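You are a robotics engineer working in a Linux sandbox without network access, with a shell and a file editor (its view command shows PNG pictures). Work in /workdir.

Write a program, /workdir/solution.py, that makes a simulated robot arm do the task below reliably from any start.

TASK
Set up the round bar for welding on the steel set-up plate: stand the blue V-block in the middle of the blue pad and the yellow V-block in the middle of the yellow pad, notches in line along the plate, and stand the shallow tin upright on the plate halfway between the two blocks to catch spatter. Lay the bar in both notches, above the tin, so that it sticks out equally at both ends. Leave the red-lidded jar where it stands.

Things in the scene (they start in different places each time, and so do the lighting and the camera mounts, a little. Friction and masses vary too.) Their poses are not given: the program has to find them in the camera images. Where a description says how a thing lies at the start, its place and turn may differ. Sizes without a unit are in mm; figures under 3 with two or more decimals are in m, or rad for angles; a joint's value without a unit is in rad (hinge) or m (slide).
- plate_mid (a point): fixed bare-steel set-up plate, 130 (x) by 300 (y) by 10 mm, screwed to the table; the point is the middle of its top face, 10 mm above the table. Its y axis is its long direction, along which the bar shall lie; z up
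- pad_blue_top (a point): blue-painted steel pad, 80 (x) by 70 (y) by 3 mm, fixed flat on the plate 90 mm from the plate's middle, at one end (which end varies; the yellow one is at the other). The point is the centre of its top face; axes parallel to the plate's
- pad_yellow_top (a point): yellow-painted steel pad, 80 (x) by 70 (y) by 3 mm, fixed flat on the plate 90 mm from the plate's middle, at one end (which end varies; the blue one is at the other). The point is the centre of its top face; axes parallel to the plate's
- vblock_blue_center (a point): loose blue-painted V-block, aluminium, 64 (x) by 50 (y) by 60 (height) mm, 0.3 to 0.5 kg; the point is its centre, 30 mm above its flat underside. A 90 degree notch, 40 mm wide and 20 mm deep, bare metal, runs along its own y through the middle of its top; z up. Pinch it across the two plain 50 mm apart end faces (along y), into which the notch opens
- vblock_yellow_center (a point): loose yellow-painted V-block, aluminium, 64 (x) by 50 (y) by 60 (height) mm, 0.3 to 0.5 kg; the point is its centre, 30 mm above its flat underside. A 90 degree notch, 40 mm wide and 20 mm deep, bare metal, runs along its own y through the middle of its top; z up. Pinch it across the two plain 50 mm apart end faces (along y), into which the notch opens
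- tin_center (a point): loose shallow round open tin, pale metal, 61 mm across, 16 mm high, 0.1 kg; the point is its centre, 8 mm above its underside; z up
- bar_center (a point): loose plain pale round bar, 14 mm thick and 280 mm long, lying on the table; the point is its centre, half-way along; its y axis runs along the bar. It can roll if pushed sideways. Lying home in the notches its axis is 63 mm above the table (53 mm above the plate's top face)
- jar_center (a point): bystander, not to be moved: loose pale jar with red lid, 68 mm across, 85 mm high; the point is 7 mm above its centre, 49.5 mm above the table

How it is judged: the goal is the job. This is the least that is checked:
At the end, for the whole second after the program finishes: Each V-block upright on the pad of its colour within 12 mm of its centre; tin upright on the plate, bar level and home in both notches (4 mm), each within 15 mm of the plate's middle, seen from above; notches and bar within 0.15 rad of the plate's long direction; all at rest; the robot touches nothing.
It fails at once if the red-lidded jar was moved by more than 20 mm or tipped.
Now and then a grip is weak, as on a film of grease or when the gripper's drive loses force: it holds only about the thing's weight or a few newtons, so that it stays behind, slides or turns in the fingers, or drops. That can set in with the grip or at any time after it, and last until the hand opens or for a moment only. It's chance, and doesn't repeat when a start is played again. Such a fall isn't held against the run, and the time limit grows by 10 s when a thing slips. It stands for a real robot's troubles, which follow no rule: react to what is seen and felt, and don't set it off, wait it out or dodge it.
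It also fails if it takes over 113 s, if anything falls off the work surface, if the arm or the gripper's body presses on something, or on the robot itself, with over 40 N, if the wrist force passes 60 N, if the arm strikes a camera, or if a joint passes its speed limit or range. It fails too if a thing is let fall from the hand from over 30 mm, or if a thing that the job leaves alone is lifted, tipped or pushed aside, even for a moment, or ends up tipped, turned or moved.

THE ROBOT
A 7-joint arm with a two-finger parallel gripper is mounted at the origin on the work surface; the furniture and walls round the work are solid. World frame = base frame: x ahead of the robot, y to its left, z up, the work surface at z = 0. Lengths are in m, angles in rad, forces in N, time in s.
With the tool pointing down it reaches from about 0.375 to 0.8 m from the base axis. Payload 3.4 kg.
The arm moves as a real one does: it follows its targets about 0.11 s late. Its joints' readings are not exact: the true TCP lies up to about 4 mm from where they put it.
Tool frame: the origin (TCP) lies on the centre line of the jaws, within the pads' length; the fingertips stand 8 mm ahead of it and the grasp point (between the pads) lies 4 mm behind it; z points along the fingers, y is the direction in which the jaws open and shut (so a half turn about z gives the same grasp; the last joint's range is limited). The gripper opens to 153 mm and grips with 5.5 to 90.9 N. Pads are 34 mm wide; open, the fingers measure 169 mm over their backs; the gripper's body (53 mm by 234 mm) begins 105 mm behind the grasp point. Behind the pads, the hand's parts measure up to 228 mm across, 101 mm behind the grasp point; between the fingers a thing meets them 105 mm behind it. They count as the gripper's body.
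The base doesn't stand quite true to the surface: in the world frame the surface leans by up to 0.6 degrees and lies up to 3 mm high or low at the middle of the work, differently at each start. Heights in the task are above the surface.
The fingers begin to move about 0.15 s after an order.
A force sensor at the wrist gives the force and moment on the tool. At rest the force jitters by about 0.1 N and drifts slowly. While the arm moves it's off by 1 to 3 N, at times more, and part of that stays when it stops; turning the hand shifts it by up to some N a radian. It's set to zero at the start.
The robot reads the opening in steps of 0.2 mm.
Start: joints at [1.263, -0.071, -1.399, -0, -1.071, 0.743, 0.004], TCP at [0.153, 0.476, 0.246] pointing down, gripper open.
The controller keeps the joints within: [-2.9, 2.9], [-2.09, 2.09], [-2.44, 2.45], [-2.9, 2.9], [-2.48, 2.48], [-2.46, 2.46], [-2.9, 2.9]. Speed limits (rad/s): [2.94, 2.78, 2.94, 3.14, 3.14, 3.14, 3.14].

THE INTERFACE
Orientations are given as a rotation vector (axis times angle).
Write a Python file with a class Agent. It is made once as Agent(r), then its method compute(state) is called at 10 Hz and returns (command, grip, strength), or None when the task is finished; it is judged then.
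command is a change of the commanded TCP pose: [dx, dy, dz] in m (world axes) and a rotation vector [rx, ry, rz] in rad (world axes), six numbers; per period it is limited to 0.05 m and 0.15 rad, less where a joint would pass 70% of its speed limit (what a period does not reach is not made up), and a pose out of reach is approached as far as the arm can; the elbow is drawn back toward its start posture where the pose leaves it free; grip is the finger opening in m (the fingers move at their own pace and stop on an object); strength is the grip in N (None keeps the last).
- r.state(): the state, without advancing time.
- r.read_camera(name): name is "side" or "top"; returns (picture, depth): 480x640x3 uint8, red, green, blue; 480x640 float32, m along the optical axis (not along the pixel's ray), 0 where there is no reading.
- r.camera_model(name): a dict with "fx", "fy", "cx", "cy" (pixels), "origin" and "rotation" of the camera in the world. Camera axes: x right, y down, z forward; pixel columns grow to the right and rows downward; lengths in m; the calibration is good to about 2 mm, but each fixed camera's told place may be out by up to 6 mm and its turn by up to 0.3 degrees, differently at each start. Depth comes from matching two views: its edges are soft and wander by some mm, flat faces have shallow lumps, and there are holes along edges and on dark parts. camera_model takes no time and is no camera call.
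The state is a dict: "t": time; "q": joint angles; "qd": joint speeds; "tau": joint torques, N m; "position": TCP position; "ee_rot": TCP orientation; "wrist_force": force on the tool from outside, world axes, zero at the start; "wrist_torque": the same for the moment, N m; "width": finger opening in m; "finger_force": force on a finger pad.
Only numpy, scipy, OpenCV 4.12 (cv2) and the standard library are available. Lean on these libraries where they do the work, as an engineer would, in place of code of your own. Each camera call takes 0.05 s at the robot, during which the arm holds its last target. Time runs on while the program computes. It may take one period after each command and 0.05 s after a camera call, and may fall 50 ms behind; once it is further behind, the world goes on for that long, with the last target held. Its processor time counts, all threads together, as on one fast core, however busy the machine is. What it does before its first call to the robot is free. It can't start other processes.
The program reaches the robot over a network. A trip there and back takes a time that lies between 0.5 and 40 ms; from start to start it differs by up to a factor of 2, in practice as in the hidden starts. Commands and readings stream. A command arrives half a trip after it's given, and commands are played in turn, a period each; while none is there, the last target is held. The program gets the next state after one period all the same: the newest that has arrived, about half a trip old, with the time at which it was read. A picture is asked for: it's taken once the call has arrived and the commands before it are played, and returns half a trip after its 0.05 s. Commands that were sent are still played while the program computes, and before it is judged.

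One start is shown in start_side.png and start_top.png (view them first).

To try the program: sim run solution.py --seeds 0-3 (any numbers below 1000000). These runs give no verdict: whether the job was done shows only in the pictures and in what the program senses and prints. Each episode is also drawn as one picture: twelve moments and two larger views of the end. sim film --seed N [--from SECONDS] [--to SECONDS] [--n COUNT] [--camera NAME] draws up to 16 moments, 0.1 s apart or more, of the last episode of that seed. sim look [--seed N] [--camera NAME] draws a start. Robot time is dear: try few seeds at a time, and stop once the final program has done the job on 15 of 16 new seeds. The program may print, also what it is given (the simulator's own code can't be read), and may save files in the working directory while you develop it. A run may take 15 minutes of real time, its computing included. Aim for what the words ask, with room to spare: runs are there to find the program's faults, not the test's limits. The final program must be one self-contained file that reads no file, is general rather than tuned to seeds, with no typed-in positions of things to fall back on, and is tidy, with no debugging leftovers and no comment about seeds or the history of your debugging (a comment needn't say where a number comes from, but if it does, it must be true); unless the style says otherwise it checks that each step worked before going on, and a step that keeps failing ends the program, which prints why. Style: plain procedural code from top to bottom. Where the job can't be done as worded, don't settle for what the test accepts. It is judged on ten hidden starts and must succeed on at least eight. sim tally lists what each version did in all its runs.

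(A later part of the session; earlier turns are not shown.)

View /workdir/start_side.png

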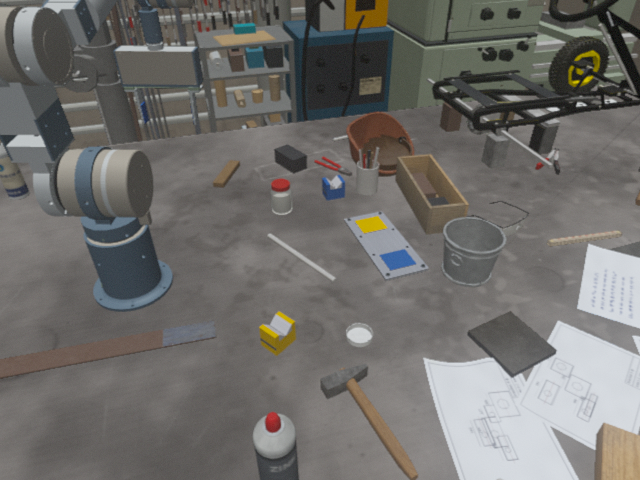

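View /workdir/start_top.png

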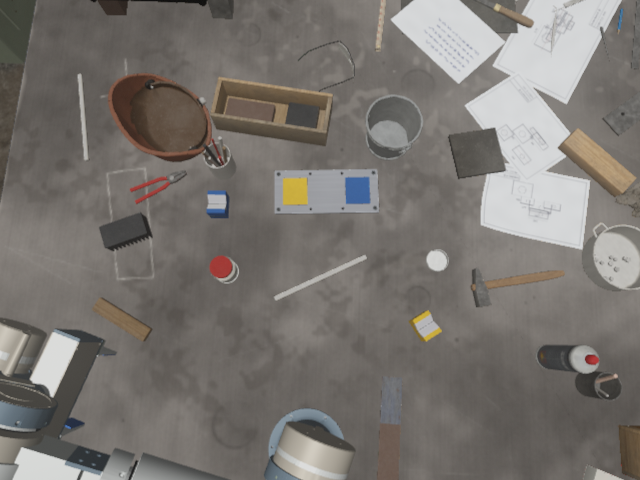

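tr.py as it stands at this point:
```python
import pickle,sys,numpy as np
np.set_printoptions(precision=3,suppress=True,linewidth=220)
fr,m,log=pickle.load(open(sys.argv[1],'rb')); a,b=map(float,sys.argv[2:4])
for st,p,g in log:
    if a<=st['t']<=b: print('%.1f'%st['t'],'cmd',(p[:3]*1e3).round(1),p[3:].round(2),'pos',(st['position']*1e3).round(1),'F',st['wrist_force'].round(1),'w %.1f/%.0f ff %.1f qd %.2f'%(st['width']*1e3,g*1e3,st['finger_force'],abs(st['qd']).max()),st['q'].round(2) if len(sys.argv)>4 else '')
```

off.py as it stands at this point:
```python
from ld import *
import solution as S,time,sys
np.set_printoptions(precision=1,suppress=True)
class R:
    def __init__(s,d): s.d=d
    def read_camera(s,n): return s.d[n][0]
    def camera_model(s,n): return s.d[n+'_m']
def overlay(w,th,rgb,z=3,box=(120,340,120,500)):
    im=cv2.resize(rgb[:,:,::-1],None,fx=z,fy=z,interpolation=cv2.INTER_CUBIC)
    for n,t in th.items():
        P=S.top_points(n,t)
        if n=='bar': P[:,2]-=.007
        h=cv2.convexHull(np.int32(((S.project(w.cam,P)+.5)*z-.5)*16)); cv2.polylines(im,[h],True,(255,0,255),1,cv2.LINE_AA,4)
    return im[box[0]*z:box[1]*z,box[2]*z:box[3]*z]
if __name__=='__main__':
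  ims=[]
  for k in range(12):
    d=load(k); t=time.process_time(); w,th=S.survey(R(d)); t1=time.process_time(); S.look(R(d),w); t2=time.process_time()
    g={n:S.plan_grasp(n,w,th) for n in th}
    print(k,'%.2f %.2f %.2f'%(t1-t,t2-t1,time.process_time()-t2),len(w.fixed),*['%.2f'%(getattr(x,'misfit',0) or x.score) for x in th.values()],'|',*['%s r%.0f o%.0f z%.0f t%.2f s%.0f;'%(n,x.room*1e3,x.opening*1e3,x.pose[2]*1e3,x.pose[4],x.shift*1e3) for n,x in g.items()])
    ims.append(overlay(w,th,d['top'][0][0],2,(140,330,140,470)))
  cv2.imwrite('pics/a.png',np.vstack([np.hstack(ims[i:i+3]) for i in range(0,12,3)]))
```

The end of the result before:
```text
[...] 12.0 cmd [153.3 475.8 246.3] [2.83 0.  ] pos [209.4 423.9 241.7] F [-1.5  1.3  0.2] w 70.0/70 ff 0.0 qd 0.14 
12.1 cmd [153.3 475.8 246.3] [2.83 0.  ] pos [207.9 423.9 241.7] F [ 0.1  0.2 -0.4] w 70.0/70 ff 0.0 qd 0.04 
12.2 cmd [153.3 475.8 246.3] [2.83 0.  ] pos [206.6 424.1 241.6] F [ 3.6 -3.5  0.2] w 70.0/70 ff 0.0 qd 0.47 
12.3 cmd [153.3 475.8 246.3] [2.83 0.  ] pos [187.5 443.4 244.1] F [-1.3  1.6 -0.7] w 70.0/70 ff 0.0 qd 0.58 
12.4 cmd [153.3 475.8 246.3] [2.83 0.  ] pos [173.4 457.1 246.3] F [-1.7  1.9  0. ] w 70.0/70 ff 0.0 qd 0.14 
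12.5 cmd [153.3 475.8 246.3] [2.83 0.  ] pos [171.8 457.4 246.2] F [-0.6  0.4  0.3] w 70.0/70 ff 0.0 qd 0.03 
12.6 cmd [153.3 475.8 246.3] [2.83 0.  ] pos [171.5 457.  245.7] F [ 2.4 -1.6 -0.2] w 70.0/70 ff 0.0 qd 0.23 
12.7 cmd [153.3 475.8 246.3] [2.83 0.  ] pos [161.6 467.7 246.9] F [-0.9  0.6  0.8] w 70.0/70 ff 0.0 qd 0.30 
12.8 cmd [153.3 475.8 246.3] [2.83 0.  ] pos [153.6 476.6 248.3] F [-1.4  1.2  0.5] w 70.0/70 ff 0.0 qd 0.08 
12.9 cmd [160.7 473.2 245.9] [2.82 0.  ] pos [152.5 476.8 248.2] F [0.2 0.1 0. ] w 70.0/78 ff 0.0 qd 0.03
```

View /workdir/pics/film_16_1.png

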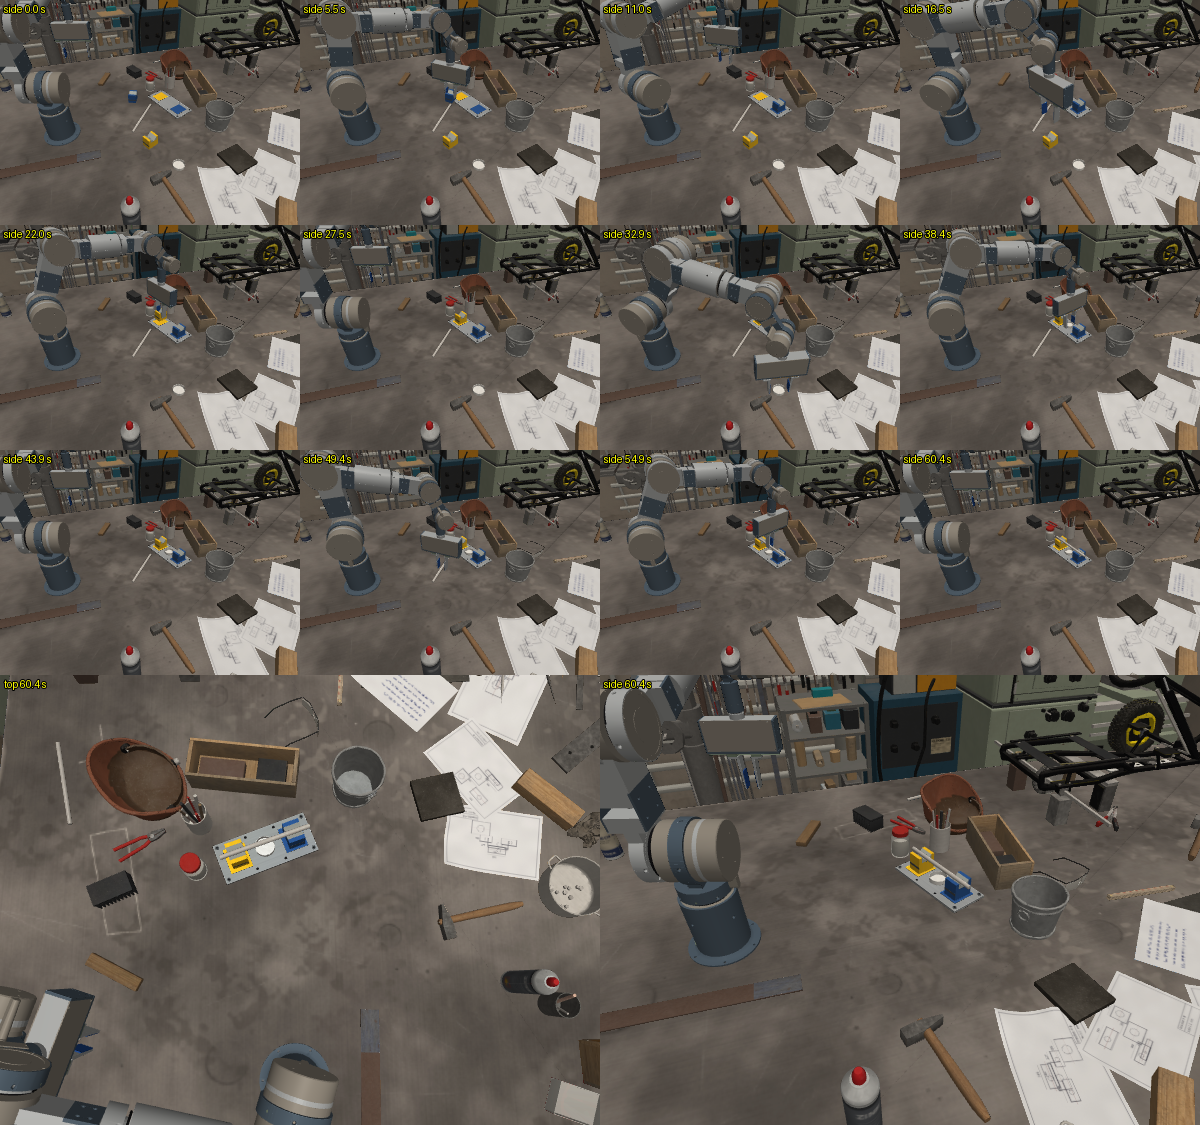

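```bash
cd /workdir; cat > rep.py <<'E'
from off import *
def rep(fn):
    fr,m,log=pickle.load(open(fn,'rb'))
    mk=lambda f:R({'top':[f],'top_m':m})
    w,th=S.survey(mk(fr[0])); return w,th,fr,mk
if __name__=='__main__':
  rows=[]
  for fn in sys.argv[1:]:
    w,th,fr,mk=rep(fn); c=np.int32(S.project(w.cam,np.r_[w.plate.xy,.03])); box=(c[1]-40,c[1]+40,c[0]-65,c[0]+65)
    f=fr[-1]; th=S.look(mk(f),w); cl=S.point_cloud(w.cam,f[1]); p=S.pale_things(w,f[0],cl)
    cr=lambda a:cv2.resize(a[box[0]:box[1],box[2]:box[3]],None,fx=5,fy=5,interpolation=0)
    g=lambda a:cv2.cvtColor(np.uint8(np.clip(a,0,1)*255),cv2.COLOR_GRAY2BGR)
    rows.append(np.hstack([overlay(w,th,f[0],5,box),cr(g(p)),cr(g(cl[...,2]/.08))]))
    print('drift',np.abs(f[0].astype(float)-fr[0][0])[250:330,380:440].mean(), [x[0][20:100,100:300].mean().round(2) for x in fr])
  cv2.imwrite('pics/a.png',np.vstack(rows))
E
python3 rep.py runs/17804291.pkl; python3 tr.py runs/17804291.pkl 32 36.5;  python3 tr.py runs/17804291.pkl 48.5 56.5
```

View /workdir/pics/a.png

```text
drift 5.62625 [np.float64(103.8), np.float64(103.79), np.float64(103.8), np.float64(103.8), np.float64(103.82)]
32.0 cmd [ 544.8 -411.6   29.4] [-0.17  0.  ] pos [ 542.6 -405.9   63.3] F [-1.8  0.4 -0.5] w 89.0/89 ff 0.0 qd 0.26 
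32.1 cmd [ 544.8 -411.6   20.8] [-0.17  0.  ] pos [ 542.6 -405.9   43.1] F [-0.9  1.2 -1.2] w 89.0/89 ff 0.0 qd 0.21 
32.2 cmd [ 544.8 -411.6   18. ] [-0.17 -0.  ] pos [ 542.5 -405.8   27.4] F [-1.5  0.9 -0.8] w 89.0/89 ff 0.0 qd 0.14 
32.3 cmd [ 544.8 -411.6   18. ] [-0.17 -0.  ] pos [ 542.7 -406.    18.1] F [-1.   1.2 -0.7] w 89.0/89 ff 0.0 qd 0.08 
32.4 cmd [ 544.8 -411.6   17. ] [-0.17 -0.  ] pos [ 543.3 -406.5   14.8] F [-0.8  1.5 -0.5] w 89.0/89 ff 0.0 qd 0.03 
32.5 cmd [ 544.8 -411.6   16. ] [-0.17 -0.  ] pos [ 544.  -407.    14.6] F [-0.9  1.1  0.3] w 89.0/89 ff 0.0 qd 0.01 
32.6 cmd [ 544.8 -411.6   15. ] [-0.17 -0.  ] pos [ 544.4 -407.3   14.6] F [-0.9  1.   0.2] w 89.0/89 ff 0.0 qd 0.02 
32.7 cmd [ 544.8 -411.6   14. ] [-0.17 -0.  ] pos [ 544.6 -407.5   14. ] F [-1.1  0.9  0.4] w 89.0/89 ff 0.0 qd 0.02 
32.8 cmd [ 544.8 -411.6   13. ] [-0.17 -0.  ] pos [ 544.4 -407.3   12.5] F [-0.6  1.3  0.2] w 89.0/89 ff 0.0 qd 0.02 
32.9 cmd [ 544.8 -411.6   12. ] [-0.17 -0.  ] pos [ 543.9 -406.9   10.7] F [-0.7  1.3  0.5] w 89.0/89 ff 0.0 qd 0.02 
33.0 cmd [ 544.8 -411.6   11. ] [-0.17 -0.  ] pos [ 543.7 -406.8    9.4] F [-1.3  1.3  0.4] w 89.0/89 ff 0.0 qd 0.01 
33.1 cmd [ 544.8 -411.6    9. ] [-0.17 -0.  ] pos [ 543.7 -406.8    8.6] F [-1.7  2.5 19.8] w 89.0/89 ff 10.2 qd 0.00 
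33.2 cmd [ 544.8 -411.6    9. ] [-0.17 -0.  ] pos [ 543.7 -406.8    8.6] F [-2.8  3.4 13.3] w 89.0/0 ff 6.6 qd 0.00 
33.3 cmd [ 544.8 -411.6    9. ] [-0.17 -0.  ] pos [ 543.7 -406.8    8.7] F [-0.9  1.   0.7] w 89.0/0 ff 0.2 qd 0.00 
33.4 cmd [ 544.8 -411.6    9. ] [-0.17 -0.  ] pos [ 543.5 -406.6    8.7] F [-1.  1.  0.] w 86.4/0 ff 0.0 qd 0.01 
33.5 cmd [ 544.8 -411.6    9. ] [-0.17 -0.  ] pos [ 543.3 -406.5    8.8] F [-1.   1.1  0.1] w 68.4/0 ff 0.0 qd 0.01 
33.6 cmd [ 544.8 -411.6    9. ] [-0.17 -0.  ] pos [ 543.4 -406.6    9.1] F [-1.2  0.9 -0.7] w 59.6/0 ff 20.0 qd 0.01 
33.7 cmd [ 544.8 -411.6   10. ] [-0.17  0.  ] pos [ 543.4 -406.6    9.3] F [-0.9  1.3 -1. ] w 59.6/0 ff 20.0 qd 0.00 
33.8 cmd [ 544.8 -411.6   13. ] [-0.17  0.  ] pos [ 543.5 -406.6    9.5] F [-0.8  1.1 -1.2] w 59.6/0 ff 20.0 qd 0.01 
33.9 cmd [ 544.8 -411.6   18. ] [-0.17  0.  ] pos [ 543.6 -406.7   10.4] F [-1.2  0.9 -1. ] w 59.6/0 ff 20.0 qd 0.02 
34.0 cmd [ 544.8 -411.6   24. ] [-0.17  0.  ] pos [ 543.6 -406.7   12.9] F [-0.7  0.6 -1.6] w 59.6/0 ff 20.0 qd 0.05 
34.1 cmd [ 544.8 -411.6   29. ] [-0.17  0.  ] pos [ 543.6 -406.7   17.6] F [-1.4  1.1 -1.6] w 59.6/0 ff 20.0 qd 0.06 
34.2 cmd [ 544.8 -411.6   32. ] [-0.17  0.  ] pos [ 543.9 -406.9   23.8] F [-1.1  0.6 -1. ] w 59.6/0 ff 20.0 qd 0.06 
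34.3 cmd [ 544.8 -411.6   33. ] [-0.17 -0.  ] pos [ 544.3 -407.2   29.5] F [-1.3  0.7 -0.6] w 59.6/0 ff 20.0 qd 0.05 
34.4 cmd [ 543.4 -409.3   33. ] [-0.16  0.  ] pos [ 544.4 -407.3   33.1] F [-1.2  1.2 -0.8] w 59.6/0 ff 20.0 qd 0.03 
34.5 cmd [ 538.9 -402.4   33. ] [-0.16  0.  ] pos [ 544.  -407.    34.2] F [-0.4  1.  -0.8] w 59.6/0 ff 20.0 qd 0.02 
34.6 cmd [ 531.4 -391.    33. ] [-0.15  0.  ] pos [ 542.4 -405.4   34.3] F [-0.6  0.3 -0.6] w 59.6/0 ff 20.0 qd 0.14 
34.7 cmd [ 521.4 -374.8   33. ] [-0.14  0.  ] pos [ 538.5 -399.8   33.9] F [-0.6 -0.8 -1.2] w 59.6/0 ff 20.0 qd 0.33 
34.8 cmd [ 510.5 -356.    33. ] [-0.12  0.  ] pos [ 531.3 -388.8   33.6] F [-1.1  0.2 -1.2] w 59.6/0 ff 20.0 qd 0.50 
34.9 cmd [ 500.3 -336.7   33. ] [-0.1  0. ] pos [ 521.8 -373.6   33.7] F [-0.  -0.3 -0.8] w 59.6/0 ff 20.0 qd 0.61 
35.0 cmd [ 491.1 -317.    33. ] [-0.09  0.  ] pos [ 510.8 -355.1   33.9] F [-2.1 -0.7 -1. ] w 59.6/0 ff 20.0 qd 0.65 
35.1 cmd [ 482.7 -296.9   33. ] [-0.07  0.  ] pos [ 500.1 -335.5   34.1] F [-0.6  0.4 -0.2] w 59.6/0 ff 20.0 qd 0.61 
35.2 cmd [ 475.3 -276.4   33. ] [-0.05  0.  ] pos [ 490.5 -315.8   34.3] F [-1.4  0.2 -1.2] w 59.6/0 ff 20.0 qd 0.56 
35.3 cmd [ 469.1 -255.5   33. ] [-0.03  0.  ] pos [ 482.  -295.8   34.5] F [ 0.   0.5 -1.2] w 59.6/0 ff 20.0 qd 0.53 
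35.4 cmd [ 464.3 -234.2   33. ] [-0.01  0.  ] pos [ 474.4 -275.5   34.6] F [ 0.2  2.9 -0.7] w 59.6/0 ff 20.0 qd 0.49 
35.5 cmd [ 461.1 -212.7   33. ] [0.01 0.  ] pos [ 468.  -254.7   34.7] F [-0.2 -0.4  0.1] w 59.6/0 ff 20.0 qd 0.44 
35.6 cmd [ 459.7 -190.9   33. ] [0.03 0.  ] pos [ 462.8 -233.6   34.8] F [-1.2 -0.  -0. ] w 59.6/0 ff 20.0 qd 0.39 
35.7 cmd [ 460.2 -169.1   33.6] [0.05 0.  ] pos [ 459.3 -212.2   34.9] F [-0.7 -0.3  0.1] w 59.6/0 ff 20.0 qd 0.37 
35.8 cmd [ 462.7 -148.7   40.6] [0.07 0.  ] pos [ 457.4 -190.5   35. ] F [-0.5  1.1 -0.5] w 59.6/0 ff 20.0 qd 0.40 
35.9 cmd [ 467.3 -127.5   41. ] [0.1 0. ] pos [ 457.1 -168.7   35.7] F [-1.6  1.5 -0.5] w 59.6/0 ff 20.0 qd 0.42 
36.0 cmd [ 474.  -106.7   41. ] [0.12 0.  ] pos [ 459.  -147.8   39.7] F [-2.5  0.5 -1. ] w 59.6/0 ff 20.0 qd 0.43 
36.1 cmd [482.9 -86.8  41. ] [0.14 0.  ] pos [ 465.  -127.5   43.4] F [-1.5 -0.2 -0.3] w 59.6/0 ff 20.0 qd 0.45 
36.2 cmd [493.5 -67.8  41. ] [0.16 0.  ] pos [ 470.5 -106.6   43.6] F [-1.5  0.7 -2.3] w 59.6/0 ff 20.0 qd 0.45 
36.3 cmd [505.8 -49.8  41. ] [0.18 0.  ] pos [477.9 -86.3  43.1] F [-0.6  0.6 -2. ] w 59.6/0 ff 20.0 qd 0.43 
36.4 cmd [519.6 -32.9  41. ] [0.2 0. ] pos [488.1 -67.1  43. ] F [-0.4 -0.5 -0.8] w 59.6/0 ff 20.0 qd 0.41 
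48.6 cmd [472.6  -8.4  12. ] [ 2.47 -0.  ] pos [470.4  -5.8  17. ] F [-0.2 -0.5  0.2] w 42.0/42 ff 0.0 qd 0.02 
48.7 cmd [472.6  -8.4  11. ] [ 2.47 -0.  ] pos [470.3  -5.8  15.9] F [-0.5 -0.3 -0. ] w 42.0/42 ff 0.0 qd 0.01 
48.8 cmd [472.6  -8.4  10. ] [ 2.47 -0.  ] pos [470.3  -5.8  14.9] F [0.1 0.2 0.3] w 42.0/42 ff 0.0 qd 0.01 
48.9 cmd [472.6  -8.4   9. ] [ 2.47 -0.  ] pos [470.3  -5.8  13.9] F [-0.1  0.   0.7] w 42.0/42 ff 0.0 qd 0.01 
49.0 cmd [472.6  -8.4   8. ] [ 2.47 -0.  ] pos [470.2  -5.8  12.8] F [-0.3 -0.2  0.3] w 42.0/42 ff 0.0 qd 0.01 
49.1 cmd [472.6  -8.4   7. ] [ 2.47 -0.  ] pos [470.2  -5.8  11.8] F [-0.  -0.6  0.6] w 42.0/42 ff 0.0 qd 0.01 
49.2 cmd [472.6  -8.4   6. ] [ 2.47 -0.  ] pos [470.2  -5.8  10.8] F [-0.  -0.3  0.3] w 42.0/42 ff 0.0 qd 0.01 
49.3 cmd [472.6  -8.4   5. ] [ 2.47 -0.  ] pos [470.2  -5.8   9.8] F [-0.1 -0.   0.3] w 42.0/42 ff 0.0 qd 0.01 
49.4 cmd [472.6  -8.4   4. ] [ 2.47 -0.  ] pos [470.2  -5.8   8.8] F [-0.1 -0.3  0.2] w 42.0/42 ff 0.2 qd 0.01 
49.5 cmd [472.6  -8.4   9. ] [ 2.47 -0.  ] pos [470.2  -5.8   8.7] F [-4.1 -0.5 21.2] w 42.0/42 ff 10.7 qd 0.00 
49.6 cmd [472.6  -8.4   9. ] [ 2.47 -0.  ] pos [470.2  -5.9   8.7] F [-3.9 -0.6 23.6] w 42.0/0 ff 11.7 qd 0.00 
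49.7 cmd [472.6  -8.4   9. ] [ 2.47 -0.  ] pos [470.4  -5.8   8.9] F [ 0.  -0.4 -0. ] w 42.0/0 ff 0.0 qd 0.01 
49.8 cmd [472.6  -8.4   9. ] [ 2.47 -0.  ] pos [470.5  -5.8   9.1] F [-0.2 -0.5  0.4] w 39.4/0 ff 0.0 qd 0.00 
49.9 cmd [472.6  -8.4   9. ] [ 2.47 -0.  ] pos [470.5  -5.8   9.3] F [-0.  -0.3  0.5] w 21.4/0 ff 0.0 qd 0.00 
50.0 cmd [472.6  -8.4   9. ] [ 2.47 -0.  ] pos [470.2  -5.9   9.3] F [-0.1 -0.1 -2.5] w 13.8/0 ff 34.9 qd 0.00 
50.1 cmd [472.6  -8.4  10. ] [2.47 0.  ] pos [470.1  -5.9   9.4] F [-0.3 -0.1 -2.9] w 13.8/0 ff 34.9 qd 0.00 
50.2 cmd [472.6  -8.4  13. ] [2.47 0.  ] pos [470.   -5.9   9.6] F [-0.2 -0.2 -2.9] w 13.8/0 ff 34.9 qd 0.01 
50.3 cmd [472.6  -8.4  18. ] [2.47 0.  ] pos [469.5  -5.9  10.2] F [-0.1 -0.2 -3.5] w 13.8/0 ff 34.9 qd 0.02 
50.4 cmd [472.6  -8.4  24. ] [2.47 0.  ] pos [469.1  -5.9  12.7] F [-0.5 -0.2 -3.3] w 13.8/0 ff 34.9 qd 0.05 
50.5 cmd [472.6  -8.4  29. ] [2.47 0.  ] pos [469.5  -5.9  17.5] F [-0.2 -0.3 -2.8] w 13.8/0 ff 34.9 qd 0.07 
50.6 cmd [472.6  -8.4  32. ] [2.47 0.  ] pos [470.3  -5.9  23.8] F [-0.6 -0.  -2.7] w 13.8/0 ff 34.9 qd 0.07 
50.7 cmd [472.6  -8.4  33. ] [ 2.47 -0.  ] pos [471.1  -5.9  29.5] F [ 0.1 -0.1 -2.6] w 13.8/0 ff 34.9 qd 0.05 
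50.8 cmd [474.3  -6.2  33. ] [2.48 0.  ] pos [471.2  -5.9  33. ] F [-0.2 -0.3 -2.7] w 13.8/0 ff 34.9 qd 0.03 
50.9 cmd [479.2   0.1  33. ] [2.51 0.  ] pos [470.9  -5.9  34.1] F [-0.2 -0.3 -3.1] w 13.8/0 ff 34.9 qd 0.03 
51.0 cmd [487.5   9.7  37.6] [2.56 0.  ] pos [471.1  -4.5  34.1] F [-0.8 -0.6 -2.3] w 13.8/0 ff 34.9 qd 0.11 
51.1 cmd [499.   21.7  45.7] [2.63 0.  ] pos [474.8   0.8  34.1] F [-0.6 -0.6 -3.8] w 13.8/0 ff 34.9 qd 0.23 
51.2 cmd [512.   33.5  58. ] [2.71 0.  ] pos [481.9   9.9  36.9] F [-1.5  0.1 -4. ] w 13.8/0 ff 34.9 qd 0.35 
51.3 cmd [526.   44.2  70.4] [2.78 0.  ] pos [492.8  21.5  44.1] F [-0.6  1.8 -5.3] w 13.8/0 ff 34.9 qd 0.46 
51.4 cmd [540.8  53.6  82.7] [2.86 0.  ] pos [505.9  33.6  55.3] F [ 0.9  0.1 -3.5] w 13.8/0 ff 34.9 qd 0.54 
51.5 cmd [556.5  61.7  94.9] [2.94 0.  ] pos [520.6  44.8  68.1] F [-0.3  0.6 -2.2] w 13.8/0 ff 34.9 qd 0.59 
51.6 cmd [575.2  69.1 100. ] [3.03 0.  ] pos [535.6  54.7  80.7] F [-0.1 -0.6 -3.2] w 13.8/0 ff 34.9 qd 0.64 
51.7 cmd [595.9  74.7 100. ] [3.13 0.  ] pos [551.5  63.2  92.5] F [-0.7 -0.2 -3. ] w 13.8/0 ff 34.9 qd 0.73 
51.8 cmd [617.1  78.1 100. ] [3.22 0.  ] pos [570.3  70.8 100.2] F [-0.2  1.7 -2. ] w 13.8/0 ff 34.9 qd 0.83 
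51.9 cmd [638.6  79.3 100. ] [3.31 0.  ] pos [590.5  76.9 101.8] F [ 0.5 -0.7 -1.5] w 13.8/0 ff 34.9 qd 0.90 
52.0 cmd [657.4  78.7 100. ] [3.39 0.  ] pos [610.5  80.7 100.5] F [-1.6  1.3 -2.6] w 13.8/0 ff 34.9 qd 0.92 
52.1 cmd [670.7  77.5 100. ] [3.44 0.  ] pos [631.3  83.   99.5] F [-0.8 -0.3 -4.6] w 13.8/0 ff 34.9 qd 0.88 
52.2 cmd [678.7  76.3 100. ] [3.48 0.  ] pos [651.   83.2  99.2] F [ 0.7 -0.2 -2.6] w 13.8/0 ff 34.9 qd 0.72 
52.3 cmd [681.4  76.  100. ] [3.49 0.  ] pos [666.2  82.1  99. ] F [ 1.   0.8 -3.1] w 13.8/0 ff 34.9 qd 0.50 
52.4 cmd [681.4  76.  100. ] [3.49 0.  ] pos [675.6  80.8  98.8] F [ 2.   0.9 -2.6] w 13.8/0 ff 34.9 qd 0.27 
52.5 cmd [681.4  76.  100. ] [3.49 0.  ] pos [679.1  79.9  98.6] F [ 0.7  0.5 -3.1] w 13.8/0 ff 34.9 qd 0.10 
52.6 cmd [681.4  76.   99.5] [3.49 0.  ] pos [678.6  79.2  98.6] F [ 0.2  0.1 -2.8] w 13.8/0 ff 34.9 qd 0.02 
52.7 cmd [681.4  76.   98.1] [3.49 0.  ] pos [678.1  78.8  98.8] F [ 0.3  0.1 -3. ] w 13.8/0 ff 34.9 qd 0.01 
52.8 cmd [681.4  76.   95.7] [3.49 0.  ] pos [678.1  78.7  99. ] F [ 0.2  0.4 -3.1] w 13.8/0 ff 34.9 qd 0.00 
52.9 cmd [681.4  76.   92.3] [3.49 0.  ] pos [678.7  78.6  98.6] F [ 0.2  0.7 -2.6] w 13.8/0 ff 34.9 qd 0.04 
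53.0 cmd [681.4  76.   88.5] [3.49 0.  ] pos [679.2  78.6  96.7] F [ 0.6  0.5 -2.3] w 13.8/0 ff 34.9 qd 0.04 
53.1 cmd [681.4  76.   84.7] [3.49 0.  ] pos [679.   78.5  92.9] F [-0.1  0.4 -3.3] w 13.8/0 ff 34.9 qd 0.05 
53.2 cmd [681.4  76.   81.3] [3.49 0.  ] pos [678.7  78.4  88.5] F [ 0.5  0.4 -3. ] w 13.8/0 ff 34.9 qd 0.05 
53.3 cmd [681.4  76.   78.9] [3.49 0.  ] pos [678.6  78.4  84.3] F [ 0.1  0.2 -3.2] w 13.8/0 ff 34.9 qd 0.05 
53.4 cmd [681.4  76.   77.5] [3.49 0.  ] pos [678.6  78.4  80.9] F [-0.2  0.2 -3.2] w 13.8/0 ff 34.9 qd 0.04 
53.5 cmd [681.4  76.   77. ] [3.49 0.  ] pos [678.7  78.4  78.4] F [-0.   0.4 -3.1] w 13.8/0 ff 34.9 qd 0.03 
53.6 cmd [681.4  76.   76. ] [3.49 0.  ] pos [678.8  78.5  77. ] F [ 0.5  0.6 -3.3] w 13.8/0 ff 34.9 qd 0.02 
53.7 cmd [681.4  76.   75. ] [3.49 0.  ] pos [679.   78.5  76.3] F [ 0.1  0.5 -3.1] w 13.8/0 ff 34.9 qd 0.01 
53.8 cmd [681.4  76.   74. ] [3.49 0.  ] pos [679.3  78.5  75.8] F [-0.   0.5 -2.8] w 13.8/0 ff 34.9 qd 0.02 
53.9 cmd [681.4  76.   73. ] [3.49 0.  ] pos [679.2  78.5  74.8] F [ 0.2  0.  -3. ] w 13.8/0 ff 34.9 qd 0.02 
54.0 cmd [681.4  76.   72. ] [3.49 0.  ] pos [679.   78.5  73.6] F [ 0.5  0.6 -3.1] w 13.8/0 ff 34.9 qd 0.02 
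54.1 cmd [681.4  76.   71. ] [3.49 0.  ] pos [678.9  78.5  72.4] F [ 0.3  0.3 -3.1] w 13.8/0 ff 34.9 qd 0.02 
54.2 cmd [681.4  76.   70. ] [3.49 0.  ] pos [679.   78.5  71.4] F [ 0.2  0.2 -3.1] w 13.8/0 ff 34.9 qd 0.01 
54.3 cmd [681.4  76.   69. ] [3.49 0.  ] pos [679.   78.5  70.5] F [ 0.2  0.6 -3.1] w 13.8/0 ff 34.9 qd 0.01 
54.4 cmd [681.4  76.   68. ] [3.49 0.  ] pos [679.   78.5  69.5] F [ 0.2  0.3 -3.1] w 13.8/0 ff 34.9 qd 0.01 
54.5 cmd [681.4  76.   67. ] [3.49 0.  ] pos [678.8  78.4  68.5] F [-0.6 -0.1 -1.8] w 13.8/0 ff 34.9 qd 0.01 
54.6 cmd [681.4  76.   68.7] [3.49 0.  ] pos [679.   78.5  67.7] F [-0.8  0.   2.6] w 13.8/0 ff 34.9 qd 0.02 
54.7 cmd [681.4  76.   68.7] [3.49 0.  ] pos [679.4  78.6  67.4] F [-0.5 -0.3  3.9] w 13.8/34 ff 35.0 qd 0.00 
54.8 cmd [681.4  76.   68.7] [3.49 0.  ] pos [679.4  78.6  67.4] F [-0.5 -0.2  3.4] w 13.8/34 ff 35.0 qd 0.00 
54.9 cmd [681.4  76.   68.7] [3.49 0.  ] pos [679.4  78.6  67.5] F [ 0.5  0.1 -0.1] w 16.4/34 ff 0.0 qd 0.00 
55.0 cmd [681.4  76.   68.7] [3.49 0.  ] pos [679.1  78.6  67.5] F [ 0.4  0.4 -0.2] w 30.4/34 ff 0.0 qd 0.01 
55.1 cmd [681.4  76.   68.7] [3.49 0.  ] pos [679.   78.6  67.6] F [0.4 0.4 0. ] w 33.4/34 ff 0.0 qd 0.00 
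55.2 cmd [681.4  76.   71.7] [3.49 0.  ] pos [679.   78.6  67.8] F [0.4 0.7 0.1] w 33.8/34 ff 0.0 qd 0.00 
55.3 cmd [681.4  76.   80.6] [3.49 0.  ] pos [679.   78.6  68. ] F [0.4 0.6 0.1] w 33.8/34 ff 0.0 qd 0.01 
55.4 cmd [681.4  76.   95.4] [3.49 0.  ] pos [678.4  78.5  69.6] F [ 0.2  0.6 -0.8] w 33.8/34 ff 0.0 qd 0.07 
55.5 cmd [681.4  76.  116.1] [3.49 0.  ] pos [677.5  78.4  76.5] F [ 0.4 -0.1 -1.1] w 33.8/34 ff 0.0 qd 0.14 
55.6 cmd [681.4  76.  139.9] [3.49 0.  ] pos [677.8  78.4  90.8] F [ 0.4  1.2 -1. ] w 33.8/34 ff 0.0 qd 0.22 
55.7 cmd [681.4  76.  163.6] [3.49 0.  ] pos [678.7  78.5 111.4] F [-0.2  0.9  0.1] w 33.8/34 ff 0.0 qd 0.30 
55.8 cmd [681.4  76.  187.3] [3.49 0.  ] pos [679.8  78.6 135.7] F [-0.1 -0.9  0.2] w 33.8/34 ff 0.0 qd 0.35 
55.9 cmd [670.9 102.6 201.6] [3.46 0.  ] pos [680.4  78.7 160.4] F [0.1 0.3 1.1] w 33.8/34 ff 0.0 qd 0.38 
56.0 cmd [645.2 158.5 205.2] [3.41 0.  ] pos [680.5  80.1 183.9] F [ 1.  -1.9  0.3] w 33.8/34 ff 0.0 qd 0.31 
56.1 cmd [614.2 211.6 208.9] [3.36 0.  ] pos [675.3  97.4 201.4] F [ 2.1 -3.6  1.7] w 33.8/34 ff 0.0 qd 0.83 
56.2 cmd [578.3 261.5 212.7] [3.31 0.  ] pos [657.8 136.5 209. ] F [ 1.5 -1.9  1.5] w 33.8/34 ff 0.0 qd 1.14 
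56.3 cmd [537.5 307.6 216.5] [3.25 0.  ] pos [631.2 181.9 210.6] F [ 1.8  0.2 -1.3] w 33.8/34 ff 0.0 qd 1.23 
56.4 cmd [492.2 349.2 220.4] [3.2 0. ] pos [601.3 224.4 212.8] F [0.7 1.2 0.2] w 33.8/34 ff 0.0 qd 1.27 
56.5 cmd [442.9 386.  224.4] [3.14 0.  ] pos [569.  262.9 216.3] F [ 0.2 -1.6 -0.5] w 33.8/34 ff 0.0 qd 1.29
```

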